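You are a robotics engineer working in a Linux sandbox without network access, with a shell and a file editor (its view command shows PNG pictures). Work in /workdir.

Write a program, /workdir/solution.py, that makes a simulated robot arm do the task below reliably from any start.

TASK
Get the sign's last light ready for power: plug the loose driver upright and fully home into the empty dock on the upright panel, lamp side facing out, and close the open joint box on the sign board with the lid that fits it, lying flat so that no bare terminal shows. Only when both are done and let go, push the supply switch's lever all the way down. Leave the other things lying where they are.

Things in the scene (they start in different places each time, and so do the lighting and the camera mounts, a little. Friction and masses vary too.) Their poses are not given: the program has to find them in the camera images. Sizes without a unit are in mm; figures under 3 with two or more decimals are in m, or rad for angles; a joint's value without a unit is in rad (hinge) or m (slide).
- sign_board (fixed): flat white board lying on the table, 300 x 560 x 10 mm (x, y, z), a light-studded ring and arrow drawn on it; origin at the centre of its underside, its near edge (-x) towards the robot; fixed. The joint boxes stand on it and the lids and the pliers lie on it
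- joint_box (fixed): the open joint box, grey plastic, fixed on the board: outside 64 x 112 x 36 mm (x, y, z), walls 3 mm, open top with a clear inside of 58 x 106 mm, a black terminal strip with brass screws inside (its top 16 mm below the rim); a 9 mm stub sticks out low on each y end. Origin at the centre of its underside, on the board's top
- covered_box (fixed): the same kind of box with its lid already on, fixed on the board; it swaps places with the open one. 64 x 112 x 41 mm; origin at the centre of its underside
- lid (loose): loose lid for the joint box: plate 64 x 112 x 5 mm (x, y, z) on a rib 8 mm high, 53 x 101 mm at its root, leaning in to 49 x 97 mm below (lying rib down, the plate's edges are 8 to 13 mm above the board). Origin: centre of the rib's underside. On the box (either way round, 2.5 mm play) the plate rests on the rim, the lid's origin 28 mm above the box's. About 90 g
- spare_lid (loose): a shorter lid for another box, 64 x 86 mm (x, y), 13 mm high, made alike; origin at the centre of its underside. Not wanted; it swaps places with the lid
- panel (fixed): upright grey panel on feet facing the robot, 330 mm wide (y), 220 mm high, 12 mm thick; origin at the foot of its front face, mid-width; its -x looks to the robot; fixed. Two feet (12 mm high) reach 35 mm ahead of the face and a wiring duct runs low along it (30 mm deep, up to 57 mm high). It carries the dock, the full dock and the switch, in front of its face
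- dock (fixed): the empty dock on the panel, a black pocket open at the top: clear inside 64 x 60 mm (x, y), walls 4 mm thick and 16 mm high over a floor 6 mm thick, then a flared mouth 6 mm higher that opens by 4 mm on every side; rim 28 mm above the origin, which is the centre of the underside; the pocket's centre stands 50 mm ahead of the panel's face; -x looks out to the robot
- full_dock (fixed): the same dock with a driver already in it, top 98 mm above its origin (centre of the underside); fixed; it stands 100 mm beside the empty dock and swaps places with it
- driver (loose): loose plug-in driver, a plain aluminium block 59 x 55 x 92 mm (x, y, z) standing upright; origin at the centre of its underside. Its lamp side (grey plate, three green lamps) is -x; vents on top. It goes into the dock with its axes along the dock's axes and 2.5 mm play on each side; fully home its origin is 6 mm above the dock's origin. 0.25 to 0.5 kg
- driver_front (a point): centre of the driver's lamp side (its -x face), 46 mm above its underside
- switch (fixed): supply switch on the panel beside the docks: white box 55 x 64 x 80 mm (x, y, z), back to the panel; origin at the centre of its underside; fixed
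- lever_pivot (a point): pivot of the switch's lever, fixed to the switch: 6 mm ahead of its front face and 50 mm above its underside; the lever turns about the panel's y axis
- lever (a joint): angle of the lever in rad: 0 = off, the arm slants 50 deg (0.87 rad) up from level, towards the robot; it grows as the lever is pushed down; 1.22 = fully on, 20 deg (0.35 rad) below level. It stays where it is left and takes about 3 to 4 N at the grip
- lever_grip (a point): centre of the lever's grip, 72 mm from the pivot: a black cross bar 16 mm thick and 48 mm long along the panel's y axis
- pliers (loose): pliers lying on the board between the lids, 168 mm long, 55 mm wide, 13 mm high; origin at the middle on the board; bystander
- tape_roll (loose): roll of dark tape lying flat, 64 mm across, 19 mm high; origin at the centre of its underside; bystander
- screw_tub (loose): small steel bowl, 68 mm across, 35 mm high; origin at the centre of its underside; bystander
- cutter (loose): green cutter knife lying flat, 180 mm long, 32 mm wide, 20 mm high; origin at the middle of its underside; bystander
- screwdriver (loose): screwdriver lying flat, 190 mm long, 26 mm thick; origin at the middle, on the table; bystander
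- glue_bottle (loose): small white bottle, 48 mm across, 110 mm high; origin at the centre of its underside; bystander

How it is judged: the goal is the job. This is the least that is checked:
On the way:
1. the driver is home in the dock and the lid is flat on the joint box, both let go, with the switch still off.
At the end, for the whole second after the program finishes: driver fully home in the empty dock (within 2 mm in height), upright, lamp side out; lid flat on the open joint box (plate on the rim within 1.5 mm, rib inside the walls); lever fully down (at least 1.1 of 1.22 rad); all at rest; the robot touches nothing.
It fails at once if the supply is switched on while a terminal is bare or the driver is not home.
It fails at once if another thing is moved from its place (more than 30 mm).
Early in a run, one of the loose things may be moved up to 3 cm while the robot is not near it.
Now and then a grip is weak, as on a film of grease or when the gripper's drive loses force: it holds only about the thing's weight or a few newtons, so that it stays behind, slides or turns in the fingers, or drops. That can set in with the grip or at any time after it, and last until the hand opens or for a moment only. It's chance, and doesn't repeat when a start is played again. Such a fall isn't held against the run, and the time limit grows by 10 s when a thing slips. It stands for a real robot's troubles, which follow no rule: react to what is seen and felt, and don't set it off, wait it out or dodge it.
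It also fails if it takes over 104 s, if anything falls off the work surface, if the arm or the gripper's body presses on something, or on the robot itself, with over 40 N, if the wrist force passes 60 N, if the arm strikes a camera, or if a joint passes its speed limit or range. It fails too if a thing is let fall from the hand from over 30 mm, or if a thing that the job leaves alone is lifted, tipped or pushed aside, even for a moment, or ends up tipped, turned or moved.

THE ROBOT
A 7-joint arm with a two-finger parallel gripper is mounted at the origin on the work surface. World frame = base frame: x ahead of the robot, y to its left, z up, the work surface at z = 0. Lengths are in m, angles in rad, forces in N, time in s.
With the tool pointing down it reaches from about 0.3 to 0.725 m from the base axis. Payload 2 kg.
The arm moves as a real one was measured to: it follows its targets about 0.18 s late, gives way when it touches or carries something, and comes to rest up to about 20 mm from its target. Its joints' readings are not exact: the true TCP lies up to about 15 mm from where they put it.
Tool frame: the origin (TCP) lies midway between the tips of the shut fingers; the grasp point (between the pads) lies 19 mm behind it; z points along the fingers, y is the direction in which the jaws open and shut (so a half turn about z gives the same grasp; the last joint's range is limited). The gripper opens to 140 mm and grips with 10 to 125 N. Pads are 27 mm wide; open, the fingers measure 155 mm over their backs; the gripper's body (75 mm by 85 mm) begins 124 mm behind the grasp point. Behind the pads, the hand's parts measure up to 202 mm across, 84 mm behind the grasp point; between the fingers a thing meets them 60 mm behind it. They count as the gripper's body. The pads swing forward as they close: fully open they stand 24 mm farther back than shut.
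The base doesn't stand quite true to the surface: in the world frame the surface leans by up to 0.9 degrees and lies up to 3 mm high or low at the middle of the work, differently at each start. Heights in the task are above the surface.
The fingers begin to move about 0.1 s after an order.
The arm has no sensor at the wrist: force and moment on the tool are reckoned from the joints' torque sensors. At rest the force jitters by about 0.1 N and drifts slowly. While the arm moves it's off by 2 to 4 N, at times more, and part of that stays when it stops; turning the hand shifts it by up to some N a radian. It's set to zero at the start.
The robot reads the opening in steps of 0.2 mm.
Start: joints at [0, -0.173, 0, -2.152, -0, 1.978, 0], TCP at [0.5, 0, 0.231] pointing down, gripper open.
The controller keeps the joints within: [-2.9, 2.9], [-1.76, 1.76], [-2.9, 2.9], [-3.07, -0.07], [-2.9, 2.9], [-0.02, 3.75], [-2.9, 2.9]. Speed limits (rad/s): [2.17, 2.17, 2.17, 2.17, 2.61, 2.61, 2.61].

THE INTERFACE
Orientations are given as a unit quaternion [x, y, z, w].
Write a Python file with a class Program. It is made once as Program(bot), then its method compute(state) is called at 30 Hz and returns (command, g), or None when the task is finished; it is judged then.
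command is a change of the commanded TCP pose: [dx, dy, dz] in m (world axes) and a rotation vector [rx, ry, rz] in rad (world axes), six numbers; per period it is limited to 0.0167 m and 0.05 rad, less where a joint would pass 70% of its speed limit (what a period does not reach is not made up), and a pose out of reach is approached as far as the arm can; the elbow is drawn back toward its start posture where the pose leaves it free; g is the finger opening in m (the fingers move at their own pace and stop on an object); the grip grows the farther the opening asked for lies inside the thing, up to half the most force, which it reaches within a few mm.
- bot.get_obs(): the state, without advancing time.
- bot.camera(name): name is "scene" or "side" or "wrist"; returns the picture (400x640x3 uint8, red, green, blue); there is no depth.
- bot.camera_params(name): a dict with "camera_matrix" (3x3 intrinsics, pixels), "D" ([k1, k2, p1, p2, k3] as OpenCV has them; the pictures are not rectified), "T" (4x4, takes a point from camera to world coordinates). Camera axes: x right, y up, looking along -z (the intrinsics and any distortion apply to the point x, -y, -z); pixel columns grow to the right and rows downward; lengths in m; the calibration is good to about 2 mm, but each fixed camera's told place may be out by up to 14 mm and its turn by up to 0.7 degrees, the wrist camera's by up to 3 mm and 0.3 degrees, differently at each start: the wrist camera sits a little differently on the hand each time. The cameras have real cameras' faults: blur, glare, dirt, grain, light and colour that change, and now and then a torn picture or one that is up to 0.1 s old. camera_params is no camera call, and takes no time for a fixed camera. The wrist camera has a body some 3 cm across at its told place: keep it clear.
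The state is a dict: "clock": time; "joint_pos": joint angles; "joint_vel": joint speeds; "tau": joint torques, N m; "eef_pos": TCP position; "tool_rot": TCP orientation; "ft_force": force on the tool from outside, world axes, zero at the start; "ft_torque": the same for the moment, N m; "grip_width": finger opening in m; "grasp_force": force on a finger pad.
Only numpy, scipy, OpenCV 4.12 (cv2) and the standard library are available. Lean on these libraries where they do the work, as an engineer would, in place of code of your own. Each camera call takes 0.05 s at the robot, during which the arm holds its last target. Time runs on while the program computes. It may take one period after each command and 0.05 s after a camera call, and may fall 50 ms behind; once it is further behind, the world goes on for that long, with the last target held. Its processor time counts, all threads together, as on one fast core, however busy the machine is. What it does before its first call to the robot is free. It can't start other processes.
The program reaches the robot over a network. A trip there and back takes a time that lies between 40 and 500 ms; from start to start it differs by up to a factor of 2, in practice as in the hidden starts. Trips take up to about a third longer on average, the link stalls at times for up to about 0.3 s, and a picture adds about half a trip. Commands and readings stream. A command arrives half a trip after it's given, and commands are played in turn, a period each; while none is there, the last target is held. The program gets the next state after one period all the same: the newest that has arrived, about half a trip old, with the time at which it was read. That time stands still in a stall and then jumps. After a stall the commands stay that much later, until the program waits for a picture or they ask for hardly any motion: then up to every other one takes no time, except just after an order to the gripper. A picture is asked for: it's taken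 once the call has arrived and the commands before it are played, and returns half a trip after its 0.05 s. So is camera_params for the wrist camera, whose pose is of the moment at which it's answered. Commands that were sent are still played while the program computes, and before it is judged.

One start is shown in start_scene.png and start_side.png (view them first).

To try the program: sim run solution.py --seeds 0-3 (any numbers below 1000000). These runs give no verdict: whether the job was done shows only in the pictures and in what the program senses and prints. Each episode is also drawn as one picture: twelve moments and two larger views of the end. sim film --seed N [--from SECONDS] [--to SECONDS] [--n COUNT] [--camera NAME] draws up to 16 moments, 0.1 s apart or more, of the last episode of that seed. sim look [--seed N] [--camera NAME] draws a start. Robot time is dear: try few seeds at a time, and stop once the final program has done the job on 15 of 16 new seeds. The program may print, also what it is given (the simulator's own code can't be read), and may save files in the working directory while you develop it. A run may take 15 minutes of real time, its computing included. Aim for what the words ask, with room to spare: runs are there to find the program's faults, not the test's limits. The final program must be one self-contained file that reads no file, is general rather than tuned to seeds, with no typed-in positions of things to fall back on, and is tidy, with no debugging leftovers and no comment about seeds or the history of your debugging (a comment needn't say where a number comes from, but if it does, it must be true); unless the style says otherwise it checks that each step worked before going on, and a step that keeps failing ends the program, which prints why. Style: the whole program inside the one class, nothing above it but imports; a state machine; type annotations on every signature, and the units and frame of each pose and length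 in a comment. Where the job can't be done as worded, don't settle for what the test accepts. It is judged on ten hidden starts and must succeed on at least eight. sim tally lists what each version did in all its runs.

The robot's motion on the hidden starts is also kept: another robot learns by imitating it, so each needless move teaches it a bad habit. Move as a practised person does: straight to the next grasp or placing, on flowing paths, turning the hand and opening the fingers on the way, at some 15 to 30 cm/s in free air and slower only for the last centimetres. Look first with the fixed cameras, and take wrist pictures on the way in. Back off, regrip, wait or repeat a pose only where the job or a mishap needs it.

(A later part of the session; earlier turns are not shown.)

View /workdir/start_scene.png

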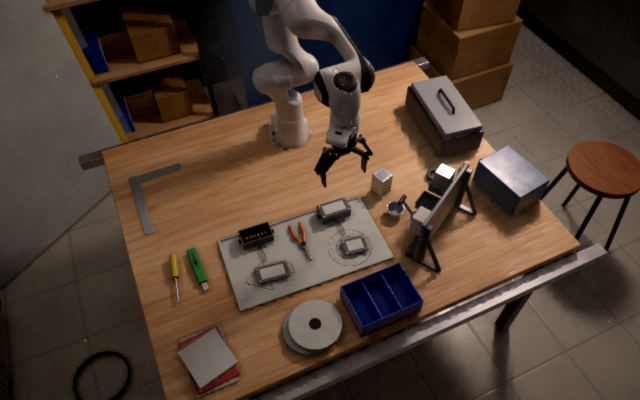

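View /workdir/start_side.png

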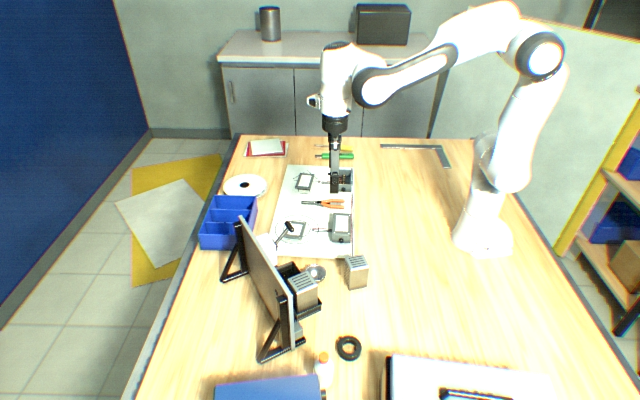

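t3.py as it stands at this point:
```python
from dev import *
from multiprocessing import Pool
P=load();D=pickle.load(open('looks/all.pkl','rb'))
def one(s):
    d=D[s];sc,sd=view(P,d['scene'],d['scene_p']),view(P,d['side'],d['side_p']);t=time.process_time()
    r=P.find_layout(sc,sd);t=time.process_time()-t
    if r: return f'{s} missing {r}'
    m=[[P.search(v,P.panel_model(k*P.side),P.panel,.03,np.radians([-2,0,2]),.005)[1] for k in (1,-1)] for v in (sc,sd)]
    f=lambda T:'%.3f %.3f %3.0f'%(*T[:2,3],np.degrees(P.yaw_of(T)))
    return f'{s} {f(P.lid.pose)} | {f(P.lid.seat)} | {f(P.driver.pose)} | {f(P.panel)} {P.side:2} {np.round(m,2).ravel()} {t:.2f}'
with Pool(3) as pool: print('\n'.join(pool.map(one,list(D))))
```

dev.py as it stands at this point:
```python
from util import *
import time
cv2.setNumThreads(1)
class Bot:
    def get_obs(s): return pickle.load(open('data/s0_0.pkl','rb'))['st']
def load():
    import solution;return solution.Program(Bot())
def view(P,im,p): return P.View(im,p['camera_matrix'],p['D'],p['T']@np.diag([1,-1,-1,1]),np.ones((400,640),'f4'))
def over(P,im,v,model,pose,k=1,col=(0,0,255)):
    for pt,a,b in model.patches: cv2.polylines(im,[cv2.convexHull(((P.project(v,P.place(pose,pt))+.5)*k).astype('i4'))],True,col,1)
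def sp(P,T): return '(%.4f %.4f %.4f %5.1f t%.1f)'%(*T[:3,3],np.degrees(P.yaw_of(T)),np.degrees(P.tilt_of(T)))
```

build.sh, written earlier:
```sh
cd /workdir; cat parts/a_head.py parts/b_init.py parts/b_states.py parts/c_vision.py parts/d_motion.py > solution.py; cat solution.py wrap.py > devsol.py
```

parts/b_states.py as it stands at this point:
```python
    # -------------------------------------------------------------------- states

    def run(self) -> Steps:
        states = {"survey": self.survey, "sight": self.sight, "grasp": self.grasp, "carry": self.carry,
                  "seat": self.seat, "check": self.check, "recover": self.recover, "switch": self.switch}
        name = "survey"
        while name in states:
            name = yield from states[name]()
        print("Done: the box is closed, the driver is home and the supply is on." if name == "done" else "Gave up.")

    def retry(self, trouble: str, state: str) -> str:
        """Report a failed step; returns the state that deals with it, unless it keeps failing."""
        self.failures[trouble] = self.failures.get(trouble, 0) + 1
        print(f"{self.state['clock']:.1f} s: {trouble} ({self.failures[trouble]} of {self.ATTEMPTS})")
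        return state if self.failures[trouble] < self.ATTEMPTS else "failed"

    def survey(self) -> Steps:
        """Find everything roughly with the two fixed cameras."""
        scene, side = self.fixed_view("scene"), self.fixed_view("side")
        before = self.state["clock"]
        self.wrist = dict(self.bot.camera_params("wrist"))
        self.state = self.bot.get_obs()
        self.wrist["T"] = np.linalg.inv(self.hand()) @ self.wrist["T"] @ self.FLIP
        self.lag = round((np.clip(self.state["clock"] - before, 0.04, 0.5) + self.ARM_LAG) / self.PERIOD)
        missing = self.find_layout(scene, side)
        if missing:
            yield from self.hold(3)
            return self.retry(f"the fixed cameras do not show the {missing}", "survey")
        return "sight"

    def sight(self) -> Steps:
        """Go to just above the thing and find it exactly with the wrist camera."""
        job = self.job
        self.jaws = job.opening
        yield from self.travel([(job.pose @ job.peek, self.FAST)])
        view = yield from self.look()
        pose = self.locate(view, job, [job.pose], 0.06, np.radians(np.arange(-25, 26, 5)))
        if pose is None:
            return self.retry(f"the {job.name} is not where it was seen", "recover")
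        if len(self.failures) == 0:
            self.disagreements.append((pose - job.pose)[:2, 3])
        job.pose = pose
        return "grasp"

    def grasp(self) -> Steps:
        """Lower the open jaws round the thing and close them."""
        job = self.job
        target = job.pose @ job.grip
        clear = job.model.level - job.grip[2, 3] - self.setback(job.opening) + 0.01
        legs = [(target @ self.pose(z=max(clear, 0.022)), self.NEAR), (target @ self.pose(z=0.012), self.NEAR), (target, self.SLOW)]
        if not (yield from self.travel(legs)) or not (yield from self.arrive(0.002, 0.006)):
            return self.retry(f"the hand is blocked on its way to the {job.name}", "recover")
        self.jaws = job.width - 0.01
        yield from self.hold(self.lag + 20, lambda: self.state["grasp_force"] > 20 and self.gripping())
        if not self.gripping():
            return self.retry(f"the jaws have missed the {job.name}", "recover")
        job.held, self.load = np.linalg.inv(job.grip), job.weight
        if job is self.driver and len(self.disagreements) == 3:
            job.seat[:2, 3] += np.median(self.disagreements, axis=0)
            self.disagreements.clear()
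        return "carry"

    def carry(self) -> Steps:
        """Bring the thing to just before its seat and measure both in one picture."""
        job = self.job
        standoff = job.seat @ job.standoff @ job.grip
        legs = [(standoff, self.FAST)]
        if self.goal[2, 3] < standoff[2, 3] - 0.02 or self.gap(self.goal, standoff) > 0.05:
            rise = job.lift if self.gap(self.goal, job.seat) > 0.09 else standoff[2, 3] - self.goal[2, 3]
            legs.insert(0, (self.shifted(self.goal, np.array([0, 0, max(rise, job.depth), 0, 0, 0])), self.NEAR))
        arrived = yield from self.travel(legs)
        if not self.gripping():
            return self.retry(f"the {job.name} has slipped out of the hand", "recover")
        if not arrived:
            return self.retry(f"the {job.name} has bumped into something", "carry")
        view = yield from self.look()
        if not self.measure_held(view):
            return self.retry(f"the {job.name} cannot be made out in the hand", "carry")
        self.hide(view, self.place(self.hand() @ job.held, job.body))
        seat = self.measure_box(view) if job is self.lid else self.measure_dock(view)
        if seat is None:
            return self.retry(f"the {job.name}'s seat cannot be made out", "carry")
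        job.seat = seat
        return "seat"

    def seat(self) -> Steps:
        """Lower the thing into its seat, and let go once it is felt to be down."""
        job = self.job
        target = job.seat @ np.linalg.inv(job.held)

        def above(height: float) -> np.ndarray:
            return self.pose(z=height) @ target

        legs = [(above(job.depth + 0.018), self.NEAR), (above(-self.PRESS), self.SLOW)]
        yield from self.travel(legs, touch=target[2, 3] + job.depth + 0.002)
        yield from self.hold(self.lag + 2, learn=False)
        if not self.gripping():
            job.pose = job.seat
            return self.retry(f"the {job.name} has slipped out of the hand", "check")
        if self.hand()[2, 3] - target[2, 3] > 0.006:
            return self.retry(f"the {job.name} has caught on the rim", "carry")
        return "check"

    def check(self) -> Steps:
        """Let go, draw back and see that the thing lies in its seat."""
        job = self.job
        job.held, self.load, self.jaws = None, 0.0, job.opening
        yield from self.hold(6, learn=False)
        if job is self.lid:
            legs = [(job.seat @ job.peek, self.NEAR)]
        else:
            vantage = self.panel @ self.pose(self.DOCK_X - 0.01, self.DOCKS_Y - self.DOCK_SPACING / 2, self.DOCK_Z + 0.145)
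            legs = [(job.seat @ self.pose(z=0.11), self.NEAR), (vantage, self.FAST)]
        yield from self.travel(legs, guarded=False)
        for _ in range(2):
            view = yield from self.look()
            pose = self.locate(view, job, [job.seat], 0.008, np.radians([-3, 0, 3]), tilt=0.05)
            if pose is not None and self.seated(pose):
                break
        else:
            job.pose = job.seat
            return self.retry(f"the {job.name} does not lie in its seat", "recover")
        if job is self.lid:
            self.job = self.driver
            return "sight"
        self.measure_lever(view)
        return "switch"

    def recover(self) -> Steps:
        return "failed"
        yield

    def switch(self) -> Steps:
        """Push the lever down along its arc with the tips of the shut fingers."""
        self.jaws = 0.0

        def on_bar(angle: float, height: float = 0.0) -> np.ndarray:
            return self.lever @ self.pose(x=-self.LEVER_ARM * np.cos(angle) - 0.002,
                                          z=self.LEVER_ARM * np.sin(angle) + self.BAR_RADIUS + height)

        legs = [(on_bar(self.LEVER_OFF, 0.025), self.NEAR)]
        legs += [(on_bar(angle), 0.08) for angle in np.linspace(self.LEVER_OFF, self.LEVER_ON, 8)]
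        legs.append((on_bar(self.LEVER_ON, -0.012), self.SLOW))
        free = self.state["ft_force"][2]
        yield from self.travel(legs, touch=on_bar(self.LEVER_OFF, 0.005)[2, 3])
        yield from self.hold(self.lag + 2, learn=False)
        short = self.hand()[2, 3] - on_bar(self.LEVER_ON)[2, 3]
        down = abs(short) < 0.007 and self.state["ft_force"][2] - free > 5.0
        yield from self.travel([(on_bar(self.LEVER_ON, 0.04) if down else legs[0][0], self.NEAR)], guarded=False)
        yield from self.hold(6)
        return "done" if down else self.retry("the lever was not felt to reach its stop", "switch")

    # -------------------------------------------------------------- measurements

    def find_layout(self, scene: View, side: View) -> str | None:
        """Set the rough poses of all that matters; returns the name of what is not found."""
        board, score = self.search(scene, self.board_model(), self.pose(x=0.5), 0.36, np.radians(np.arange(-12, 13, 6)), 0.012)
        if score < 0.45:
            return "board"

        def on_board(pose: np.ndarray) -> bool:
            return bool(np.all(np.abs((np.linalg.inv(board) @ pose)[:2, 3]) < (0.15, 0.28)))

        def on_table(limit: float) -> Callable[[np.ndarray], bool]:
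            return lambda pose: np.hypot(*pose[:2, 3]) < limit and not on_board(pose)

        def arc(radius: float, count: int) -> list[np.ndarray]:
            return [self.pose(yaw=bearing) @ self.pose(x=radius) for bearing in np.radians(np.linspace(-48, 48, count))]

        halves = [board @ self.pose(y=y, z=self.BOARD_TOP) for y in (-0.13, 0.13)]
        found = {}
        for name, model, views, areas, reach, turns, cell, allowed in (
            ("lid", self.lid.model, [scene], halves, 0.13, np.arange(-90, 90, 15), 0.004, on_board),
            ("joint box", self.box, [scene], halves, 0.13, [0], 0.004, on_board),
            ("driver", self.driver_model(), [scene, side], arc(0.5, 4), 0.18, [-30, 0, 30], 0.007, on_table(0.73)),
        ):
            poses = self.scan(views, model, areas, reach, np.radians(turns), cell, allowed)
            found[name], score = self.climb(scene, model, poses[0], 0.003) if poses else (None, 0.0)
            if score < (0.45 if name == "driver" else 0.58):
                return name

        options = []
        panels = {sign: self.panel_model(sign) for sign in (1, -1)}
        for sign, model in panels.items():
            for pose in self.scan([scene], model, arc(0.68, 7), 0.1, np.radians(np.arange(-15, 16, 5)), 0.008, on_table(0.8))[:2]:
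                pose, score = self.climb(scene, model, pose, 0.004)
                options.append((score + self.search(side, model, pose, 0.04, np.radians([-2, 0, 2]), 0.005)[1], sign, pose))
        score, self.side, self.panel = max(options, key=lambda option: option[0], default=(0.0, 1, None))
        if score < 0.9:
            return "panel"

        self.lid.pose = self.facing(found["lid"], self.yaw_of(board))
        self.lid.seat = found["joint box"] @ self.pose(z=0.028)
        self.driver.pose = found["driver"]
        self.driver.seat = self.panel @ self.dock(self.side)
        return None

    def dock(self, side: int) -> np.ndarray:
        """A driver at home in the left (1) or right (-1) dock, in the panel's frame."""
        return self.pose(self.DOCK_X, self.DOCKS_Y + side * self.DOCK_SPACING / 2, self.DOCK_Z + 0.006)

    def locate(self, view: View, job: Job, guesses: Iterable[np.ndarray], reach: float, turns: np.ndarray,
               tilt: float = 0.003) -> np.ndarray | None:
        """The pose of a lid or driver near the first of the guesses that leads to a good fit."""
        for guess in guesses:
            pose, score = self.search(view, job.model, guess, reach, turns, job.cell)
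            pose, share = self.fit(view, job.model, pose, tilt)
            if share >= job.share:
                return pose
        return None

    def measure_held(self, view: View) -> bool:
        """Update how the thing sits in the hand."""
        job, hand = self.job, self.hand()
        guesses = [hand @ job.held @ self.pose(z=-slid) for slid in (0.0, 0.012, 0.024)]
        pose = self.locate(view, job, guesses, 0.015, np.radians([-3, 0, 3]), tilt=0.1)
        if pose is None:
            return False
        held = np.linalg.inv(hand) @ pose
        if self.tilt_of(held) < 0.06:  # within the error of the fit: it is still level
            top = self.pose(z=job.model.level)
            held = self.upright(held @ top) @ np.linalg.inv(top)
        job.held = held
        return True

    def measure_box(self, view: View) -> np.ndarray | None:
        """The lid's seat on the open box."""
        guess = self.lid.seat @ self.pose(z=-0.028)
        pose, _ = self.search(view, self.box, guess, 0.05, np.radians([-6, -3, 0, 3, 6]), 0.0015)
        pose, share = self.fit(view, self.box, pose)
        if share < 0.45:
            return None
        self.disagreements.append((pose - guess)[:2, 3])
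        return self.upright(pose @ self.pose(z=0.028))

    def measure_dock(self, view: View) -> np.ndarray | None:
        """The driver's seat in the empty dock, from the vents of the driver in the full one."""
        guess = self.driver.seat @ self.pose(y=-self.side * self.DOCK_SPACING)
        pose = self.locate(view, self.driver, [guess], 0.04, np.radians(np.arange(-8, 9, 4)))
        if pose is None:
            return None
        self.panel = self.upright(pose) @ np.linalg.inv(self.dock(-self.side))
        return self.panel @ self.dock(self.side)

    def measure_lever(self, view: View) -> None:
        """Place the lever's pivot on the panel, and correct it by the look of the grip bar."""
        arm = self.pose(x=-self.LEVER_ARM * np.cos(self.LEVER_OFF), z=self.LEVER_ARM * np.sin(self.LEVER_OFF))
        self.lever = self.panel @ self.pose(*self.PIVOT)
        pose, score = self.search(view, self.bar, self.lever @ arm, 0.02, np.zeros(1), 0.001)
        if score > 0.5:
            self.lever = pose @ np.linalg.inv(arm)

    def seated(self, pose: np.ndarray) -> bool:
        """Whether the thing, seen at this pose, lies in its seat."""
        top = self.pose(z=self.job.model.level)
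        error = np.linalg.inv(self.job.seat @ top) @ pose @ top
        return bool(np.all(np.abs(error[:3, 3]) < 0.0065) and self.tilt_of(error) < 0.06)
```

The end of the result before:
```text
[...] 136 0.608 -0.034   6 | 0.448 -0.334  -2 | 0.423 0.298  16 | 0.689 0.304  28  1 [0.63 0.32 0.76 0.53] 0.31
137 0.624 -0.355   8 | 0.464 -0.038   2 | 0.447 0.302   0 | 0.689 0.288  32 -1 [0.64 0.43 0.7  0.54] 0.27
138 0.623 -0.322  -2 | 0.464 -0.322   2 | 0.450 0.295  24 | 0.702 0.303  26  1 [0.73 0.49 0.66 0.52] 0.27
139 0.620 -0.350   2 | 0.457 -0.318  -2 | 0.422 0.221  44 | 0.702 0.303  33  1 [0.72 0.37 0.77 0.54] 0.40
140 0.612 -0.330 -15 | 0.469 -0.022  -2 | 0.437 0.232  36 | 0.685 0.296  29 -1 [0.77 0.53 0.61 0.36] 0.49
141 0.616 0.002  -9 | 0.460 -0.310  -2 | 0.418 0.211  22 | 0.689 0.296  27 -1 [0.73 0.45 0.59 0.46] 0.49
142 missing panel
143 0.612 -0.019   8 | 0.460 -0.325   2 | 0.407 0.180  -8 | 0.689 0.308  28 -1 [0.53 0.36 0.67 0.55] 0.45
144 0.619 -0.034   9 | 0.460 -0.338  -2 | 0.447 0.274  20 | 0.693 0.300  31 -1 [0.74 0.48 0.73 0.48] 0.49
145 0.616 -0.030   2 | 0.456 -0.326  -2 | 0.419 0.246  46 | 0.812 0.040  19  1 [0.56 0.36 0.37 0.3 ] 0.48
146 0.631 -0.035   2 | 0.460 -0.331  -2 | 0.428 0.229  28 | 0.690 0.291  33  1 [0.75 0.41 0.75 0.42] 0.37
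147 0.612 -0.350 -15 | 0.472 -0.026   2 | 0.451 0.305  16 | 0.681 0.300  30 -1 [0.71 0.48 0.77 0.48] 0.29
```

```bash
cd /workdir; python3 - <<'E'
s=open('parts/b_states.py').read()
a=s.index("        options = []");b=s.index("        score, self.side, self.panel =")
s=s[:a]+'''        options, turns = [], np.radians(np.arange(-15, 16, 3))
        for sign in (1, -1):
            model = self.panel_model(sign)
            for pose in self.scan([scene], model, arc(0.7, 11), 0.08, turns[1::2], 0.008, on_table(0.8)):
                radial = self.pose(*pose[:3, 3], np.arctan2(pose[1, 3], pose[0, 3]))
                pose, score = self.climb(scene, model, self.search(scene, model, radial, 0.06, turns, 0.006)[0], 0.004)
                options.append((score + self.search(side, model, pose, 0.04, np.radians([-2, 0, 2]), 0.005)[1], sign, pose))
'''+s[b:]
s=s.replace("options.append((score + self.search(side, model, pose, 0.04, np.radians([-2, 0, 2]), 0.005)[1], sign, pose))","""score += self.search(side, model, pose, 0.04, np.radians([-2, 0, 2]), 0.005)[1]
                options.append((score, sign, pose))
                if score > 1.25:
                    break""")
open('parts/b_states.py','w').write(s)
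E
sh build.sh; OMP_NUM_THREADS=1 python3 t3.py | awk -F'|' '{print substr($1,1,12),$4}' | paste - -; sim run devsol.py --seeds 4
```

```text
100 0.636 -0  0.701 0.302  26  1 [0.67 0.4  0.64 0.54] 0.66	101 0.615 -0  0.697 0.306  32  1 [0.76 0.44 0.72 0.6 ] 0.71
102 0.604 -0  0.693 0.289  29 -1 [0.78 0.53 0.72 0.68] 0.68	103 0.595 -0  0.685 0.293  23 -1 [0.76 0.51 0.65 0.4 ] 0.65
104 0.624 -0  0.693 0.295  29 -1 [0.79 0.45 0.75 0.65] 0.57	105 0.620 -0  0.685 0.302  27  1 [0.75 0.53 0.76 0.52] 0.77
106 0.619 -0  0.669 0.302  31  1 [0.74 0.5  0.79 0.47] 0.69	107 0.616 -0  0.701 0.306  26  1 [0.7  0.38 0.64 0.52] 0.69
108 0.612 -0  0.693 0.301  28  1 [0.79 0.47 0.8  0.5 ] 0.48	109 0.608 -0  0.681 0.297  30 -1 [0.78 0.54 0.71 0.55] 0.46
110 0.628 -0  0.687 0.301  29  1 [0.74 0.49 0.77 0.59] 0.44	111 0.611 -0  0.701 0.294  26 -1 [0.77 0.51 0.6  0.61] 0.44
112 0.609 -0  0.679 0.297  28 -1 [0.76 0.47 0.65 0.57] 0.62	113 0.616 -0  0.681 0.301  29  1 [0.72 0.47 0.79 0.58] 0.45
114 0.616 -0  0.685 0.300  25  1 [0.67 0.47 0.65 0.37] 0.53	115 0.627 -0  0.683 0.291  24 -1 [0.79 0.48 0.77 0.61] 0.64
116 0.628 -0  0.677 0.298  28  1 [0.78 0.57 0.81 0.45] 0.69	117 0.631 -0  0.685 0.291  23 -1 [0.76 0.52 0.7  0.61] 0.53
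118 0.619 -0  0.685 0.302  24 -1 [0.74 0.48 0.65 0.6 ] 0.68	119 0.624 -0  0.697 0.302  33  1 [0.7  0.47 0.73 0.55] 0.69
120 0.620 -0  0.693 0.302  30  1 [0.76 0.45 0.82 0.59] 0.67	121 0.616 -0  0.693 0.299  24 -1 [0.74 0.43 0.65 0.48] 0.70
122 0.628 -0  0.693 0.297  23 -1 [0.74 0.46 0.74 0.56] 0.66	123 0.608 -0  0.673 0.298  32  1 [0.48 0.47 0.62 0.33] 0.79
124 0.624 -0  0.687 0.295  29 -1 [0.65 0.33 0.72 0.56] 0.68	125 0.616 -0  0.677 0.305  30 -1 [0.73 0.48 0.72 0.63] 0.66
126 0.616 -0  0.693 0.294  31  1 [0.73 0.44 0.65 0.56] 0.67	127 0.596 -0  0.689 0.301  29  1 [0.68 0.54 0.75 0.38] 0.63
128 0.612 -0  0.683 0.298  26  1 [0.64 0.25 0.71 0.48] 0.65	129 0.604 -0  0.697 0.289  29 -1 [0.73 0.48 0.59 0.58] 0.62
130 0.607 -0  0.685 0.289  29  1 [0.75 0.45 0.77 0.59] 0.62	131 0.616 -0  0.685 0.306  30  1 [0.73 0.52 0.59 0.27] 0.67
132 0.628 -0  0.689 0.300  26  1 [0.76 0.51 0.8  0.53] 0.58	133 0.620 -0  0.695 0.292  31  1 [0.73 0.51 0.59 0.36] 0.62
134 0.623 -0  0.691 0.307  30  1 [0.75 0.47 0.77 0.41] 0.67	135 0.612 -0  0.689 0.308  27  1 [0.73 0.53 0.71 0.37] 0.69
136 0.608 -0  0.687 0.303  29  1 [0.63 0.33 0.75 0.52] 0.62	137 0.624 -0  0.685 0.292  32 -1 [0.64 0.42 0.68 0.53] 0.58
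138 0.623 -0  0.705 0.302  26  1 [0.73 0.49 0.66 0.5 ] 0.66	139 0.620 -0  0.697 0.306  32  1 [0.74 0.37 0.79 0.55] 0.60
140 0.612 -0  0.685 0.297  29 -1 [0.77 0.54 0.62 0.34] 0.65	141 0.616 0.  0.689 0.294  26 -1 [0.73 0.46 0.59 0.45] 0.63
142 0.616 -0  0.689 0.306  31 -1 [0.68 0.4  0.71 0.47] 0.57	143 0.612 -0  0.687 0.307  28 -1 [0.53 0.35 0.67 0.55] 0.70
144 0.619 -0  0.687 0.303  30 -1 [0.73 0.49 0.74 0.49] 0.65	145 0.616 -0  0.697 0.308  29  1 [0.78 0.59 0.75 0.42] 0.60
146 0.631 -0  0.687 0.292  33  1 [0.74 0.42 0.75 0.43] 0.60	147 0.612 -0  0.683 0.300  31 -1 [0.72 0.48 0.75 0.48] 0.58
seed 4: ran (11.6 s, 0.26 s of it while the program computed)
  peaks (forces smoothed over 0.04 s; joint_speed as a share of its limit): {'wrist_N': 16.2, 'joint_speed': 0.37}
  printed:
    LOG data/r_219233397.pkl
    lag 10 lid (592.0 -317.0 10.0 y15.0 t0.0) box (432.0 -329.0 38.0 y-2.0 t0.0) drv (376.6 242.6 0.0 y12.0 t0.0) dock (556.0 375.5 101.0 y27.3 t0.0) 1
      2.9 sight:lid fit n182 (624.7 -321.8 11.8 y14.0 t0.1) sh 0.63 inhand (29.3 -11.2 -51.5 y-0.6 t0.3)
    7.3 s: the lid has bumped into something (1 of 4)
    8.1 s: the lid has bumped into something (2 of 4)
    9.0 s: the lid has bumped into something (3 of 4)
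    10.0 s: the lid has bumped into something (4 of 4)
    Gave up.
seed 4 drawn, picture: /workdir/pics/film_6_4.png
1 run
```

```bash
cd /workdir; cat > show.py <<'E'
from dev import *
import sys,glob
P=load()
fn=sys.argv[1] if len(sys.argv)>1 else sorted(glob.glob('data/r_*'),key=lambda f:__import__('os').path.getmtime(f))[-1]
if not fn.endswith('pkl'): fn=glob.glob(f'data/r_*{fn}*')[0]
log,pics=pickle.load(open(fn,'rb'))
t=np.array([l['st']['clock'] for l in log]);k=t>0;log=[l for l,x in zip(log,k) if x];t=t[k]
H=np.array([l['hand'][:3,3] for l in log]);G=np.array([l['goal'][:3,3] for l in log]);S=np.array([P.twist(l['goal'],l['sent']) for l in log])
plot([(n,t,np.c_[H[:,i],G[:,i]]) for i,n in enumerate('xyz')]+[('lead',t,S[:,:3]),('bias',t,[l['bias'][:3] for l in log]),('F',t,[l['st']['ft_force'] for l in log]),('g',t,[[l['st']['grip_width'],l['g'],l['st']['grasp_force']/500] for l in log]),('speed',t,np.linalg.norm(np.gradient(G,axis=0),axis=1)*30)],'p.png',H=130)
ims=[]
for p in pics:
    if p['cam']!='wrist': continue
    v=P.View(**p['v']);im=(v.rgb[...,::-1]*(.6+.4*v.clear[...,None])).astype('u1').copy()
    for e,T,sh,lv in p['fits']:
        for u in P.project(v,P.place(T,e[:,:3])): cv2.circle(im,tuple(np.round(u).astype(int)),0,(0,0,255) if sh<.45 else (0,255,0))
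    cv2.putText(im,'%.1f %s'%(p['t'],p['name']),(5,15),0,.5,(255,0,255));ims.append(im)
ims=ims[:12]
while len(ims)%3: ims.append(0*ims[0])
cv2.imwrite('m.png',np.vstack([np.hstack(ims[i:i+3]) for i in range(0,len(ims),3)]))
E
python3 show.py; sim film --seed 4 --from 3 --to 7.5 --n 8 --camera wrist
```

View /workdir/p.png

View /workdir/pics/film_6_4.png

```text
picture: /workdir/pics/part_0_4.png
```

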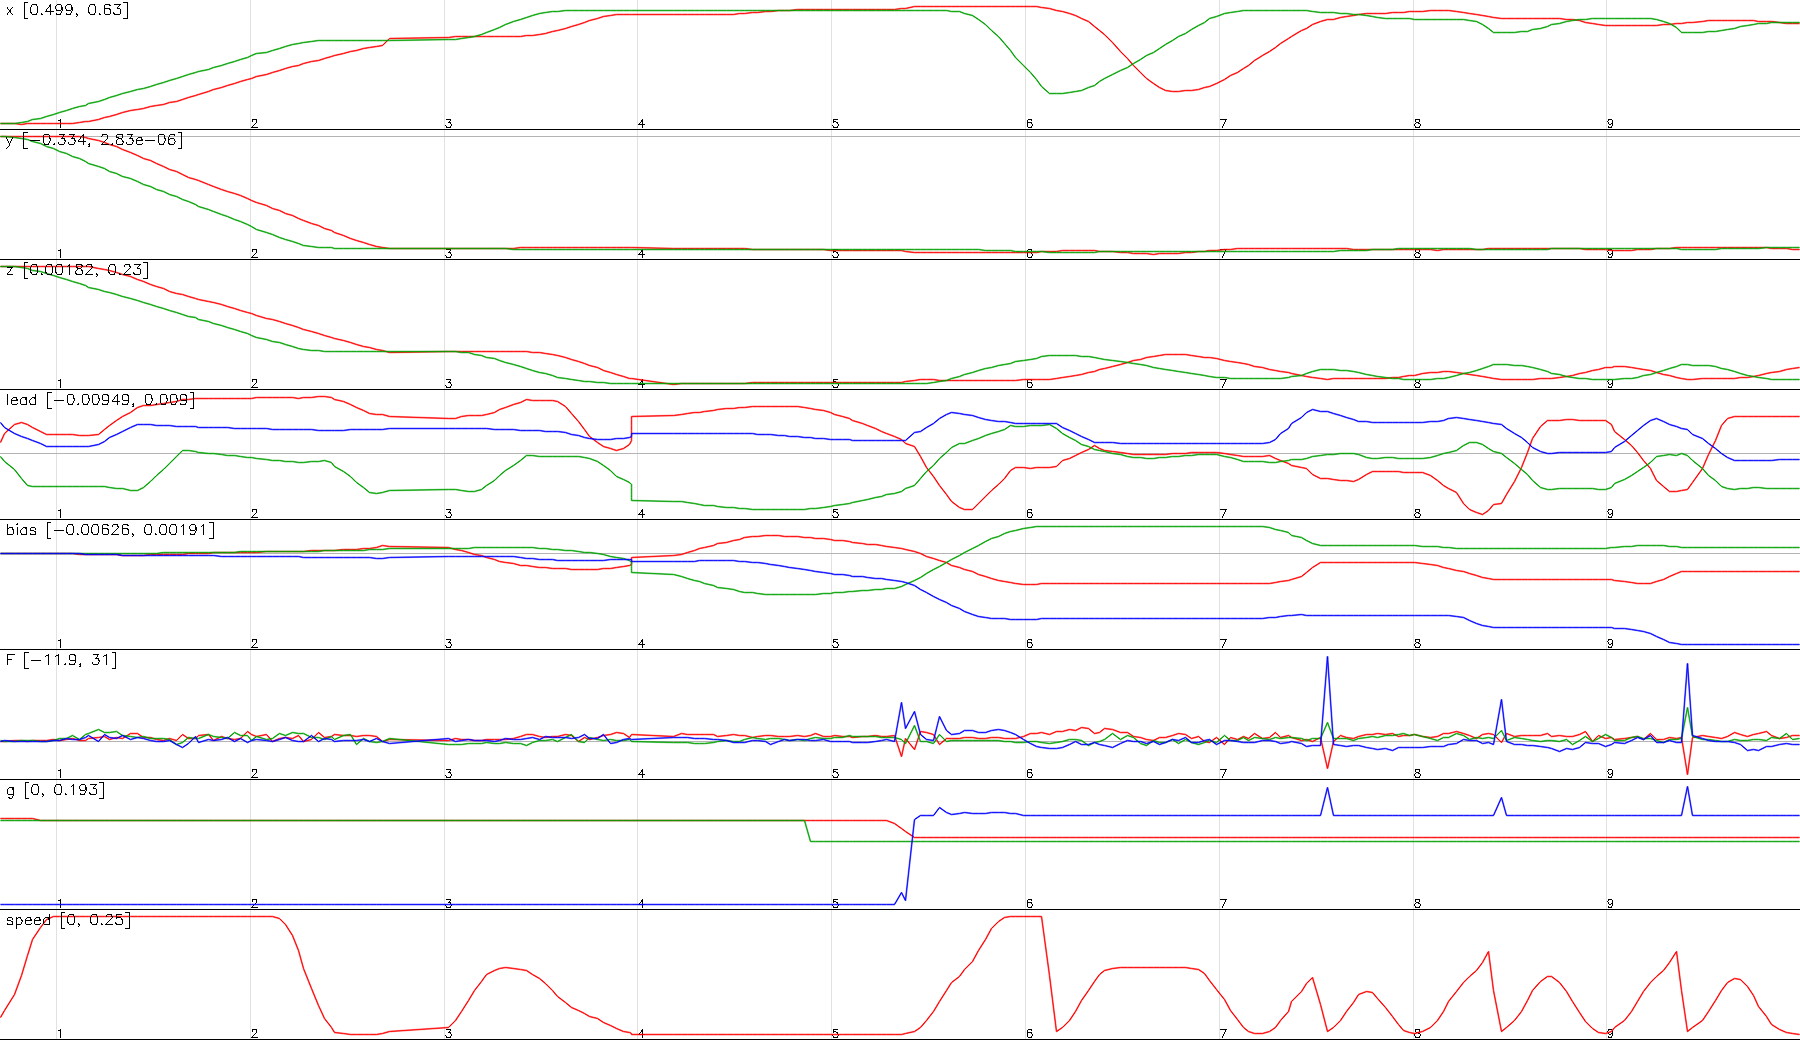

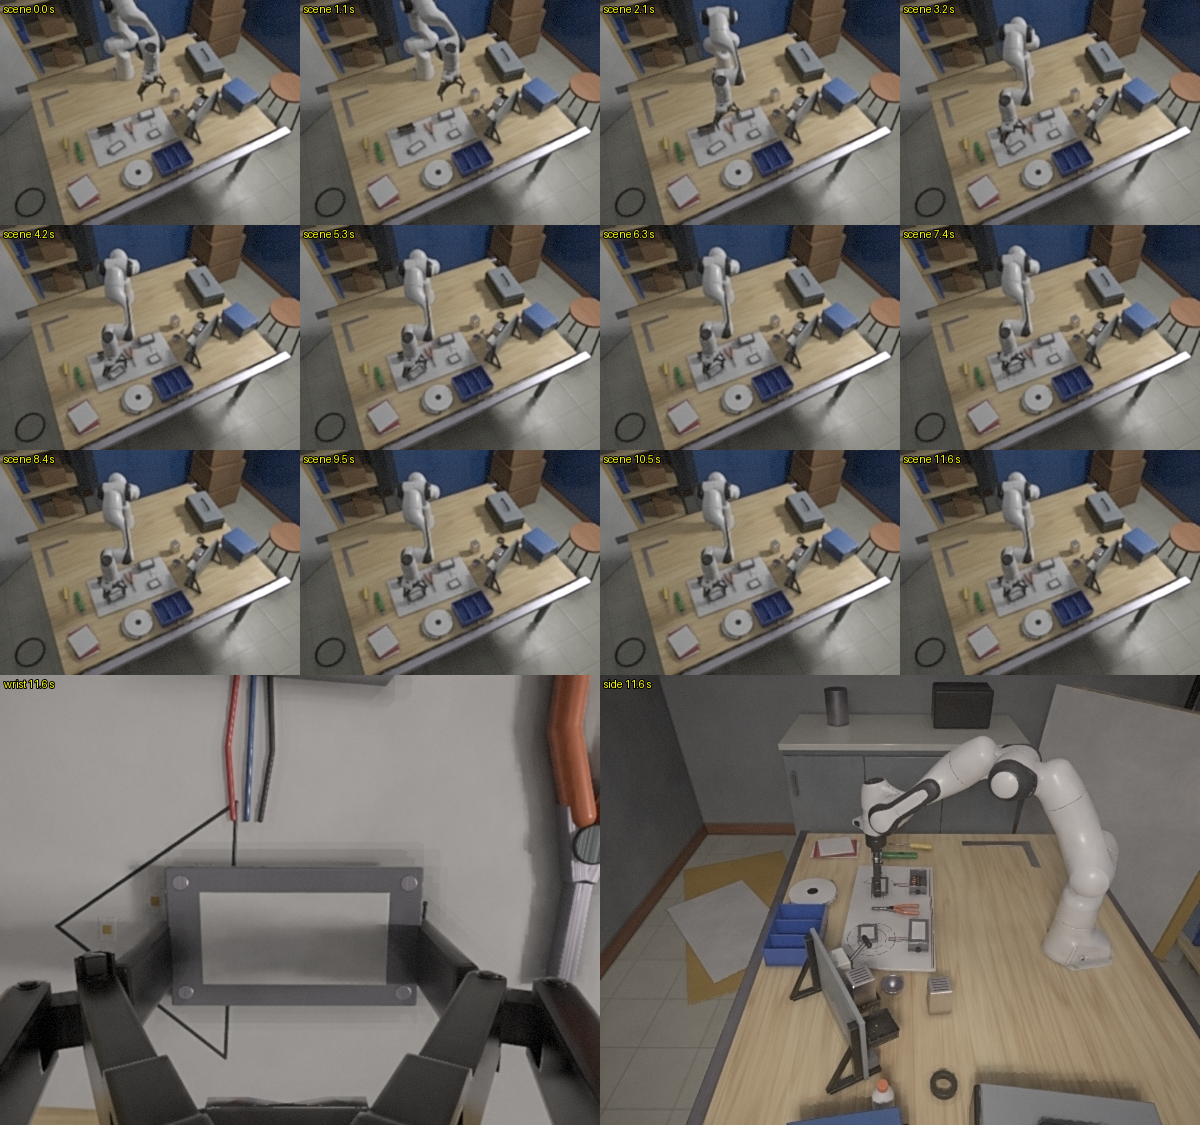

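```bash
cd /workdir; python3 -c "
from dev import *
import glob
log,pics=pickle.load(open(glob.glob('data/r_*')[0],'rb'))
for l in log[75:250:3]:
    s=l['st'];print('%.2f'%s['clock'],l['hand'][:3,3]*1e3,l['goal'][:3,3]*1e3,s['ft_force'].round(1),round(s['grip_width']*1e3,1),round(s['grasp_force'],1))
"
```

View /workdir/pics/part_0_4.png

```text
3.46 [ 597.4281 -316.3793   63.2952] [ 619.9652 -321.0903   28.5231] [ 2.6 -0.3  1.5] 136.0 0.0
3.56 [ 601.2786 -315.5074   58.3131] [ 623.9394 -321.6794   18.1164] [1.9 0.5 1.5] 136.0 0.0
3.66 [ 607.1629 -314.7937   49.29  ] [ 624.6781 -321.7969   10.7975] [2.2 2.3 0.9] 136.0 0.0
3.75 [ 613.3465 -314.8252   38.3897] [ 624.6839 -321.8046    6.17  ] [0.8 1.5 1.1] 136.0 0.0
3.86 [ 619.2122 -315.5819   24.2197] [ 624.6832 -321.8088    3.3214] [ 2.3  0.5 -0.9] 136.0 0.0
3.96 [ 621.0537 -316.2081   12.4566] [ 624.6829 -321.8101    2.4507] [1.4 0.6 0.9] 136.0 0.0
3.97 [ 621.0486 -316.2434   11.6159] [ 624.6829 -321.8101    2.4055] [ 2.3 -0.   0.5] 136.0 0.0
3.97 [ 621.0486 -316.2434   11.6159] [ 624.6829 -321.8101    2.4055] [ 2.3 -0.   0.5] 136.0 0.0
4.26 [ 620.72   -317.5652    2.0749] [ 624.6829 -321.8101    2.4055] [ 2.4 -0.6  1.2] 136.0 0.0
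4.34 [ 620.6615 -317.7167    2.0909] [ 624.6829 -321.8101    2.4055] [ 2.6 -0.9  0.9] 136.0 0.0
4.46 [ 620.759  -318.4229    2.443 ] [ 624.6829 -321.8101    2.4055] [2.  0.2 0.4] 136.0 0.0
4.55 [ 621.8457 -319.3533    3.3976] [ 624.6829 -321.8101    2.4055] [ 2.   0.7 -0.3] 136.0 0.0
4.66 [ 623.9427 -320.7131    4.5344] [ 624.6829 -321.8101    2.4055] [ 1.9  0.7 -0.2] 136.0 0.0
4.76 [ 625.1606 -321.5984    4.8197] [ 624.6829 -321.8101    2.4055] [1.9 0.8 0.5] 136.0 0.0
4.86 [ 625.7239 -322.1734    4.6108] [ 624.6829 -321.8101    2.4055] [1.9 0.4 0.6] 136.0 0.0
4.96 [ 626.066  -322.5663    4.3233] [ 624.6829 -321.8101    2.4055] [1.9 1.  0.6] 136.0 0.0
5.06 [ 626.357  -322.8365    4.1309] [ 624.6829 -321.8101    2.4055] [ 1.9  1.4 -0. ] 136.0 0.0
5.16 [ 626.5617 -323.0062    4.011 ] [ 624.6829 -321.8101    2.4055] [ 1.7  1.8 -0.5] 136.0 0.0
5.26 [ 626.6319 -323.0806    3.8783] [ 624.6829 -321.8101    2.4055] [1.8 1.3 0.2] 136.0 0.0
5.36 [ 627.1011 -324.7811    4.4532] [ 624.6829 -321.8101    2.4055] [-5.4  0.6 14.1] 124.2 9.7
5.46 [ 629.7218 -330.7164   10.6347] [ 624.6829 -321.8101    2.7042] [3.6 0.1 2.5] 108.3 72.2
5.56 [ 629.7637 -330.0109    9.3487] [ 624.6829 -321.8101    6.5028] [-1.2  2.5  9.2] 108.3 79.0
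5.66 [ 629.8618 -329.8509    9.4014] [ 623.4841 -321.8989   16.3834] [1.1 0.3 2.7] 108.3 73.9
5.76 [ 629.8601 -329.8424    9.3955] [ 614.7697 -322.5442   27.7538] [1.2 0.3 3. ] 108.3 74.0
5.86 [ 629.8643 -329.8234    9.3811] [ 595.6241 -323.962    36.6328] [1.4 0.1 4.2] 108.3 74.7
5.95 [ 629.9251 -329.8141    9.4865] [ 572.1264 -325.7021   44.3476] [ 1.  -0.4  2.6] 108.3 73.7
6.06 [ 629.367  -329.0367    9.8914] [ 548.391  -327.4598   51.9989] [ 2.9 -0.2 -1.9] 108.3 72.2
6.16 [ 625.3088 -325.4875   11.8865] [ 532.6584 -328.6268   57.0628] [ 3.5 -0.6 -2.6] 108.3 72.2
6.26 [ 619.9205 -324.4757   18.0003] [ 534.5458 -328.5628   56.1425] [ 4.1  0.8 -0.1] 108.3 72.1
6.36 [ 606.8724 -325.4464   26.8467] [ 541.8361 -328.3158   52.5877] [ 3.  -0.4 -0.4] 108.3 72.1
6.45 [ 589.1432 -328.0353   36.0417] [ 553.5748 -327.9181   46.8639] [ 4.5  3.  -2.3] 108.3 72.1
6.56 [ 563.7541 -332.063    46.8083] [ 566.1528 -327.4919   40.7309] [ 1.7  1.5 -0.1] 108.3 72.1
6.66 [ 543.3852 -333.9525   55.0632] [ 578.7307 -327.0657   34.5979] [ 0.2  0.1 -0.3] 108.3 72.1
6.76 [ 535.2644 -332.6045   58.8668] [ 591.3086 -326.6396   28.465 ] [2.1 0.7 0.5] 108.3 72.1
6.86 [ 536.3843 -329.1084   57.0484] [ 603.8865 -326.2134   22.332 ] [ 1.  -0.6 -0.5] 108.3 72.2
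6.95 [ 540.9358 -324.2714   52.3041] [ 615.6878 -325.8135   16.5777] [-0.5  0.4  0.8] 108.3 72.2
7.06 [ 552.1001 -320.2444   45.2537] [ 623.1834 -325.5596   12.9228] [1.5 0.4 0.2] 108.3 72.2
7.15 [ 564.2188 -318.7707   38.6649] [ 625.2378 -325.4899   11.9211] [ 1.   0.1 -0.4] 108.3 72.2
7.26 [ 579.5178 -318.6442   30.6271] [ 625.3088 -325.4875   11.9386] [1.2 0.5 0.1] 108.3 72.2
7.36 [ 593.7094 -319.2442   23.3395] [ 625.3088 -325.4875   14.0393] [ 2.2  1.3 -0.5] 108.3 72.2
7.45 [ 605.2476 -319.4313   17.0892] [ 624.9441 -325.504    22.0333] [ 0.8  0.2 -1.8] 108.3 72.2
7.56 [ 615.5168 -319.5645   11.025 ] [ 622.3169 -325.6063   29.5753] [-10.    6.8  31. ] 108.3 95.4
7.66 [ 618.4815 -319.6387   13.2501] [ 621.6255 -324.992    27.6892] [ 1.4  1.1 -1.9] 108.3 72.2
7.76 [ 621.3981 -320.7831   13.0043] [ 619.1705 -322.8107   20.992 ] [ 2.4  1.4 -2.1] 108.3 72.2
7.86 [ 622.1756 -321.1662   13.137 ] [ 616.506  -320.4434   13.7234] [ 2.4  2.1 -2.5] 108.3 72.2
7.95 [ 623.2843 -321.6633   15.97  ] [ 615.5695 -319.6114   11.1688] [ 2.1  2.9 -2.2] 108.3 72.2
8.05 [ 624.1038 -322.0557   21.3867] [ 615.5168 -319.5645   11.0771] [ 1.6  1.8 -2.4] 108.3 72.2
8.16 [ 625.2215 -322.6045   25.2836] [ 615.5168 -319.5645   13.1778] [ 2.7  1.4 -1.8] 108.3 72.2
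8.26 [ 622.7412 -321.4491   22.9114] [ 615.1558 -319.6002   21.1809] [2.7 1.9 0.5] 108.3 72.2
8.36 [ 619.1892 -319.9655   16.4049] [ 609.6836 -320.1404   32.5571] [ 2.5  0.9 -0.9] 108.3 72.2
8.46 [ 615.886  -318.6455   10.8429] [ 600.0527 -321.0897   38.8635] [-0.3  4.  15.3] 108.3 86.9
8.56 [ 616.1322 -318.3357   11.4689] [ 601.0832 -320.9307   37.0398] [ 2.3  0.9 -1.3] 108.3 72.2
8.66 [ 616.076  -318.3354   11.5884] [ 605.0619 -320.3165   29.9987] [ 2.2 -0.1 -1.9] 108.3 72.2
8.76 [ 615.9119 -318.5243   14.5856] [ 610.9717 -319.4041   19.54  ] [ 2.1 -0.2 -3.5] 108.3 72.2
8.86 [ 613.5313 -319.2208   21.929 ] [ 614.8732 -318.8019   12.6354] [ 2.3  0.3 -2.3] 108.3 72.2
8.96 [ 609.4109 -321.3125   30.5531] [ 615.8623 -318.6492   10.8849] [ 2.1  0.9 -0.9] 108.3 72.2
9.04 [ 608.1468 -322.9142   34.7705] [ 615.886  -318.6455   11.1415] [ 0.7  0.4 -0.6] 108.3 72.2
9.16 [ 607.7353 -321.9638   32.2705] [ 615.886  -318.6455   14.9402] [1.7 1.7 1.3] 108.3 72.2
9.26 [ 608.407  -319.1242   24.1399] [ 614.6749 -318.774    24.7677] [ 0.6  0.3 -0.4] 108.3 72.2
```

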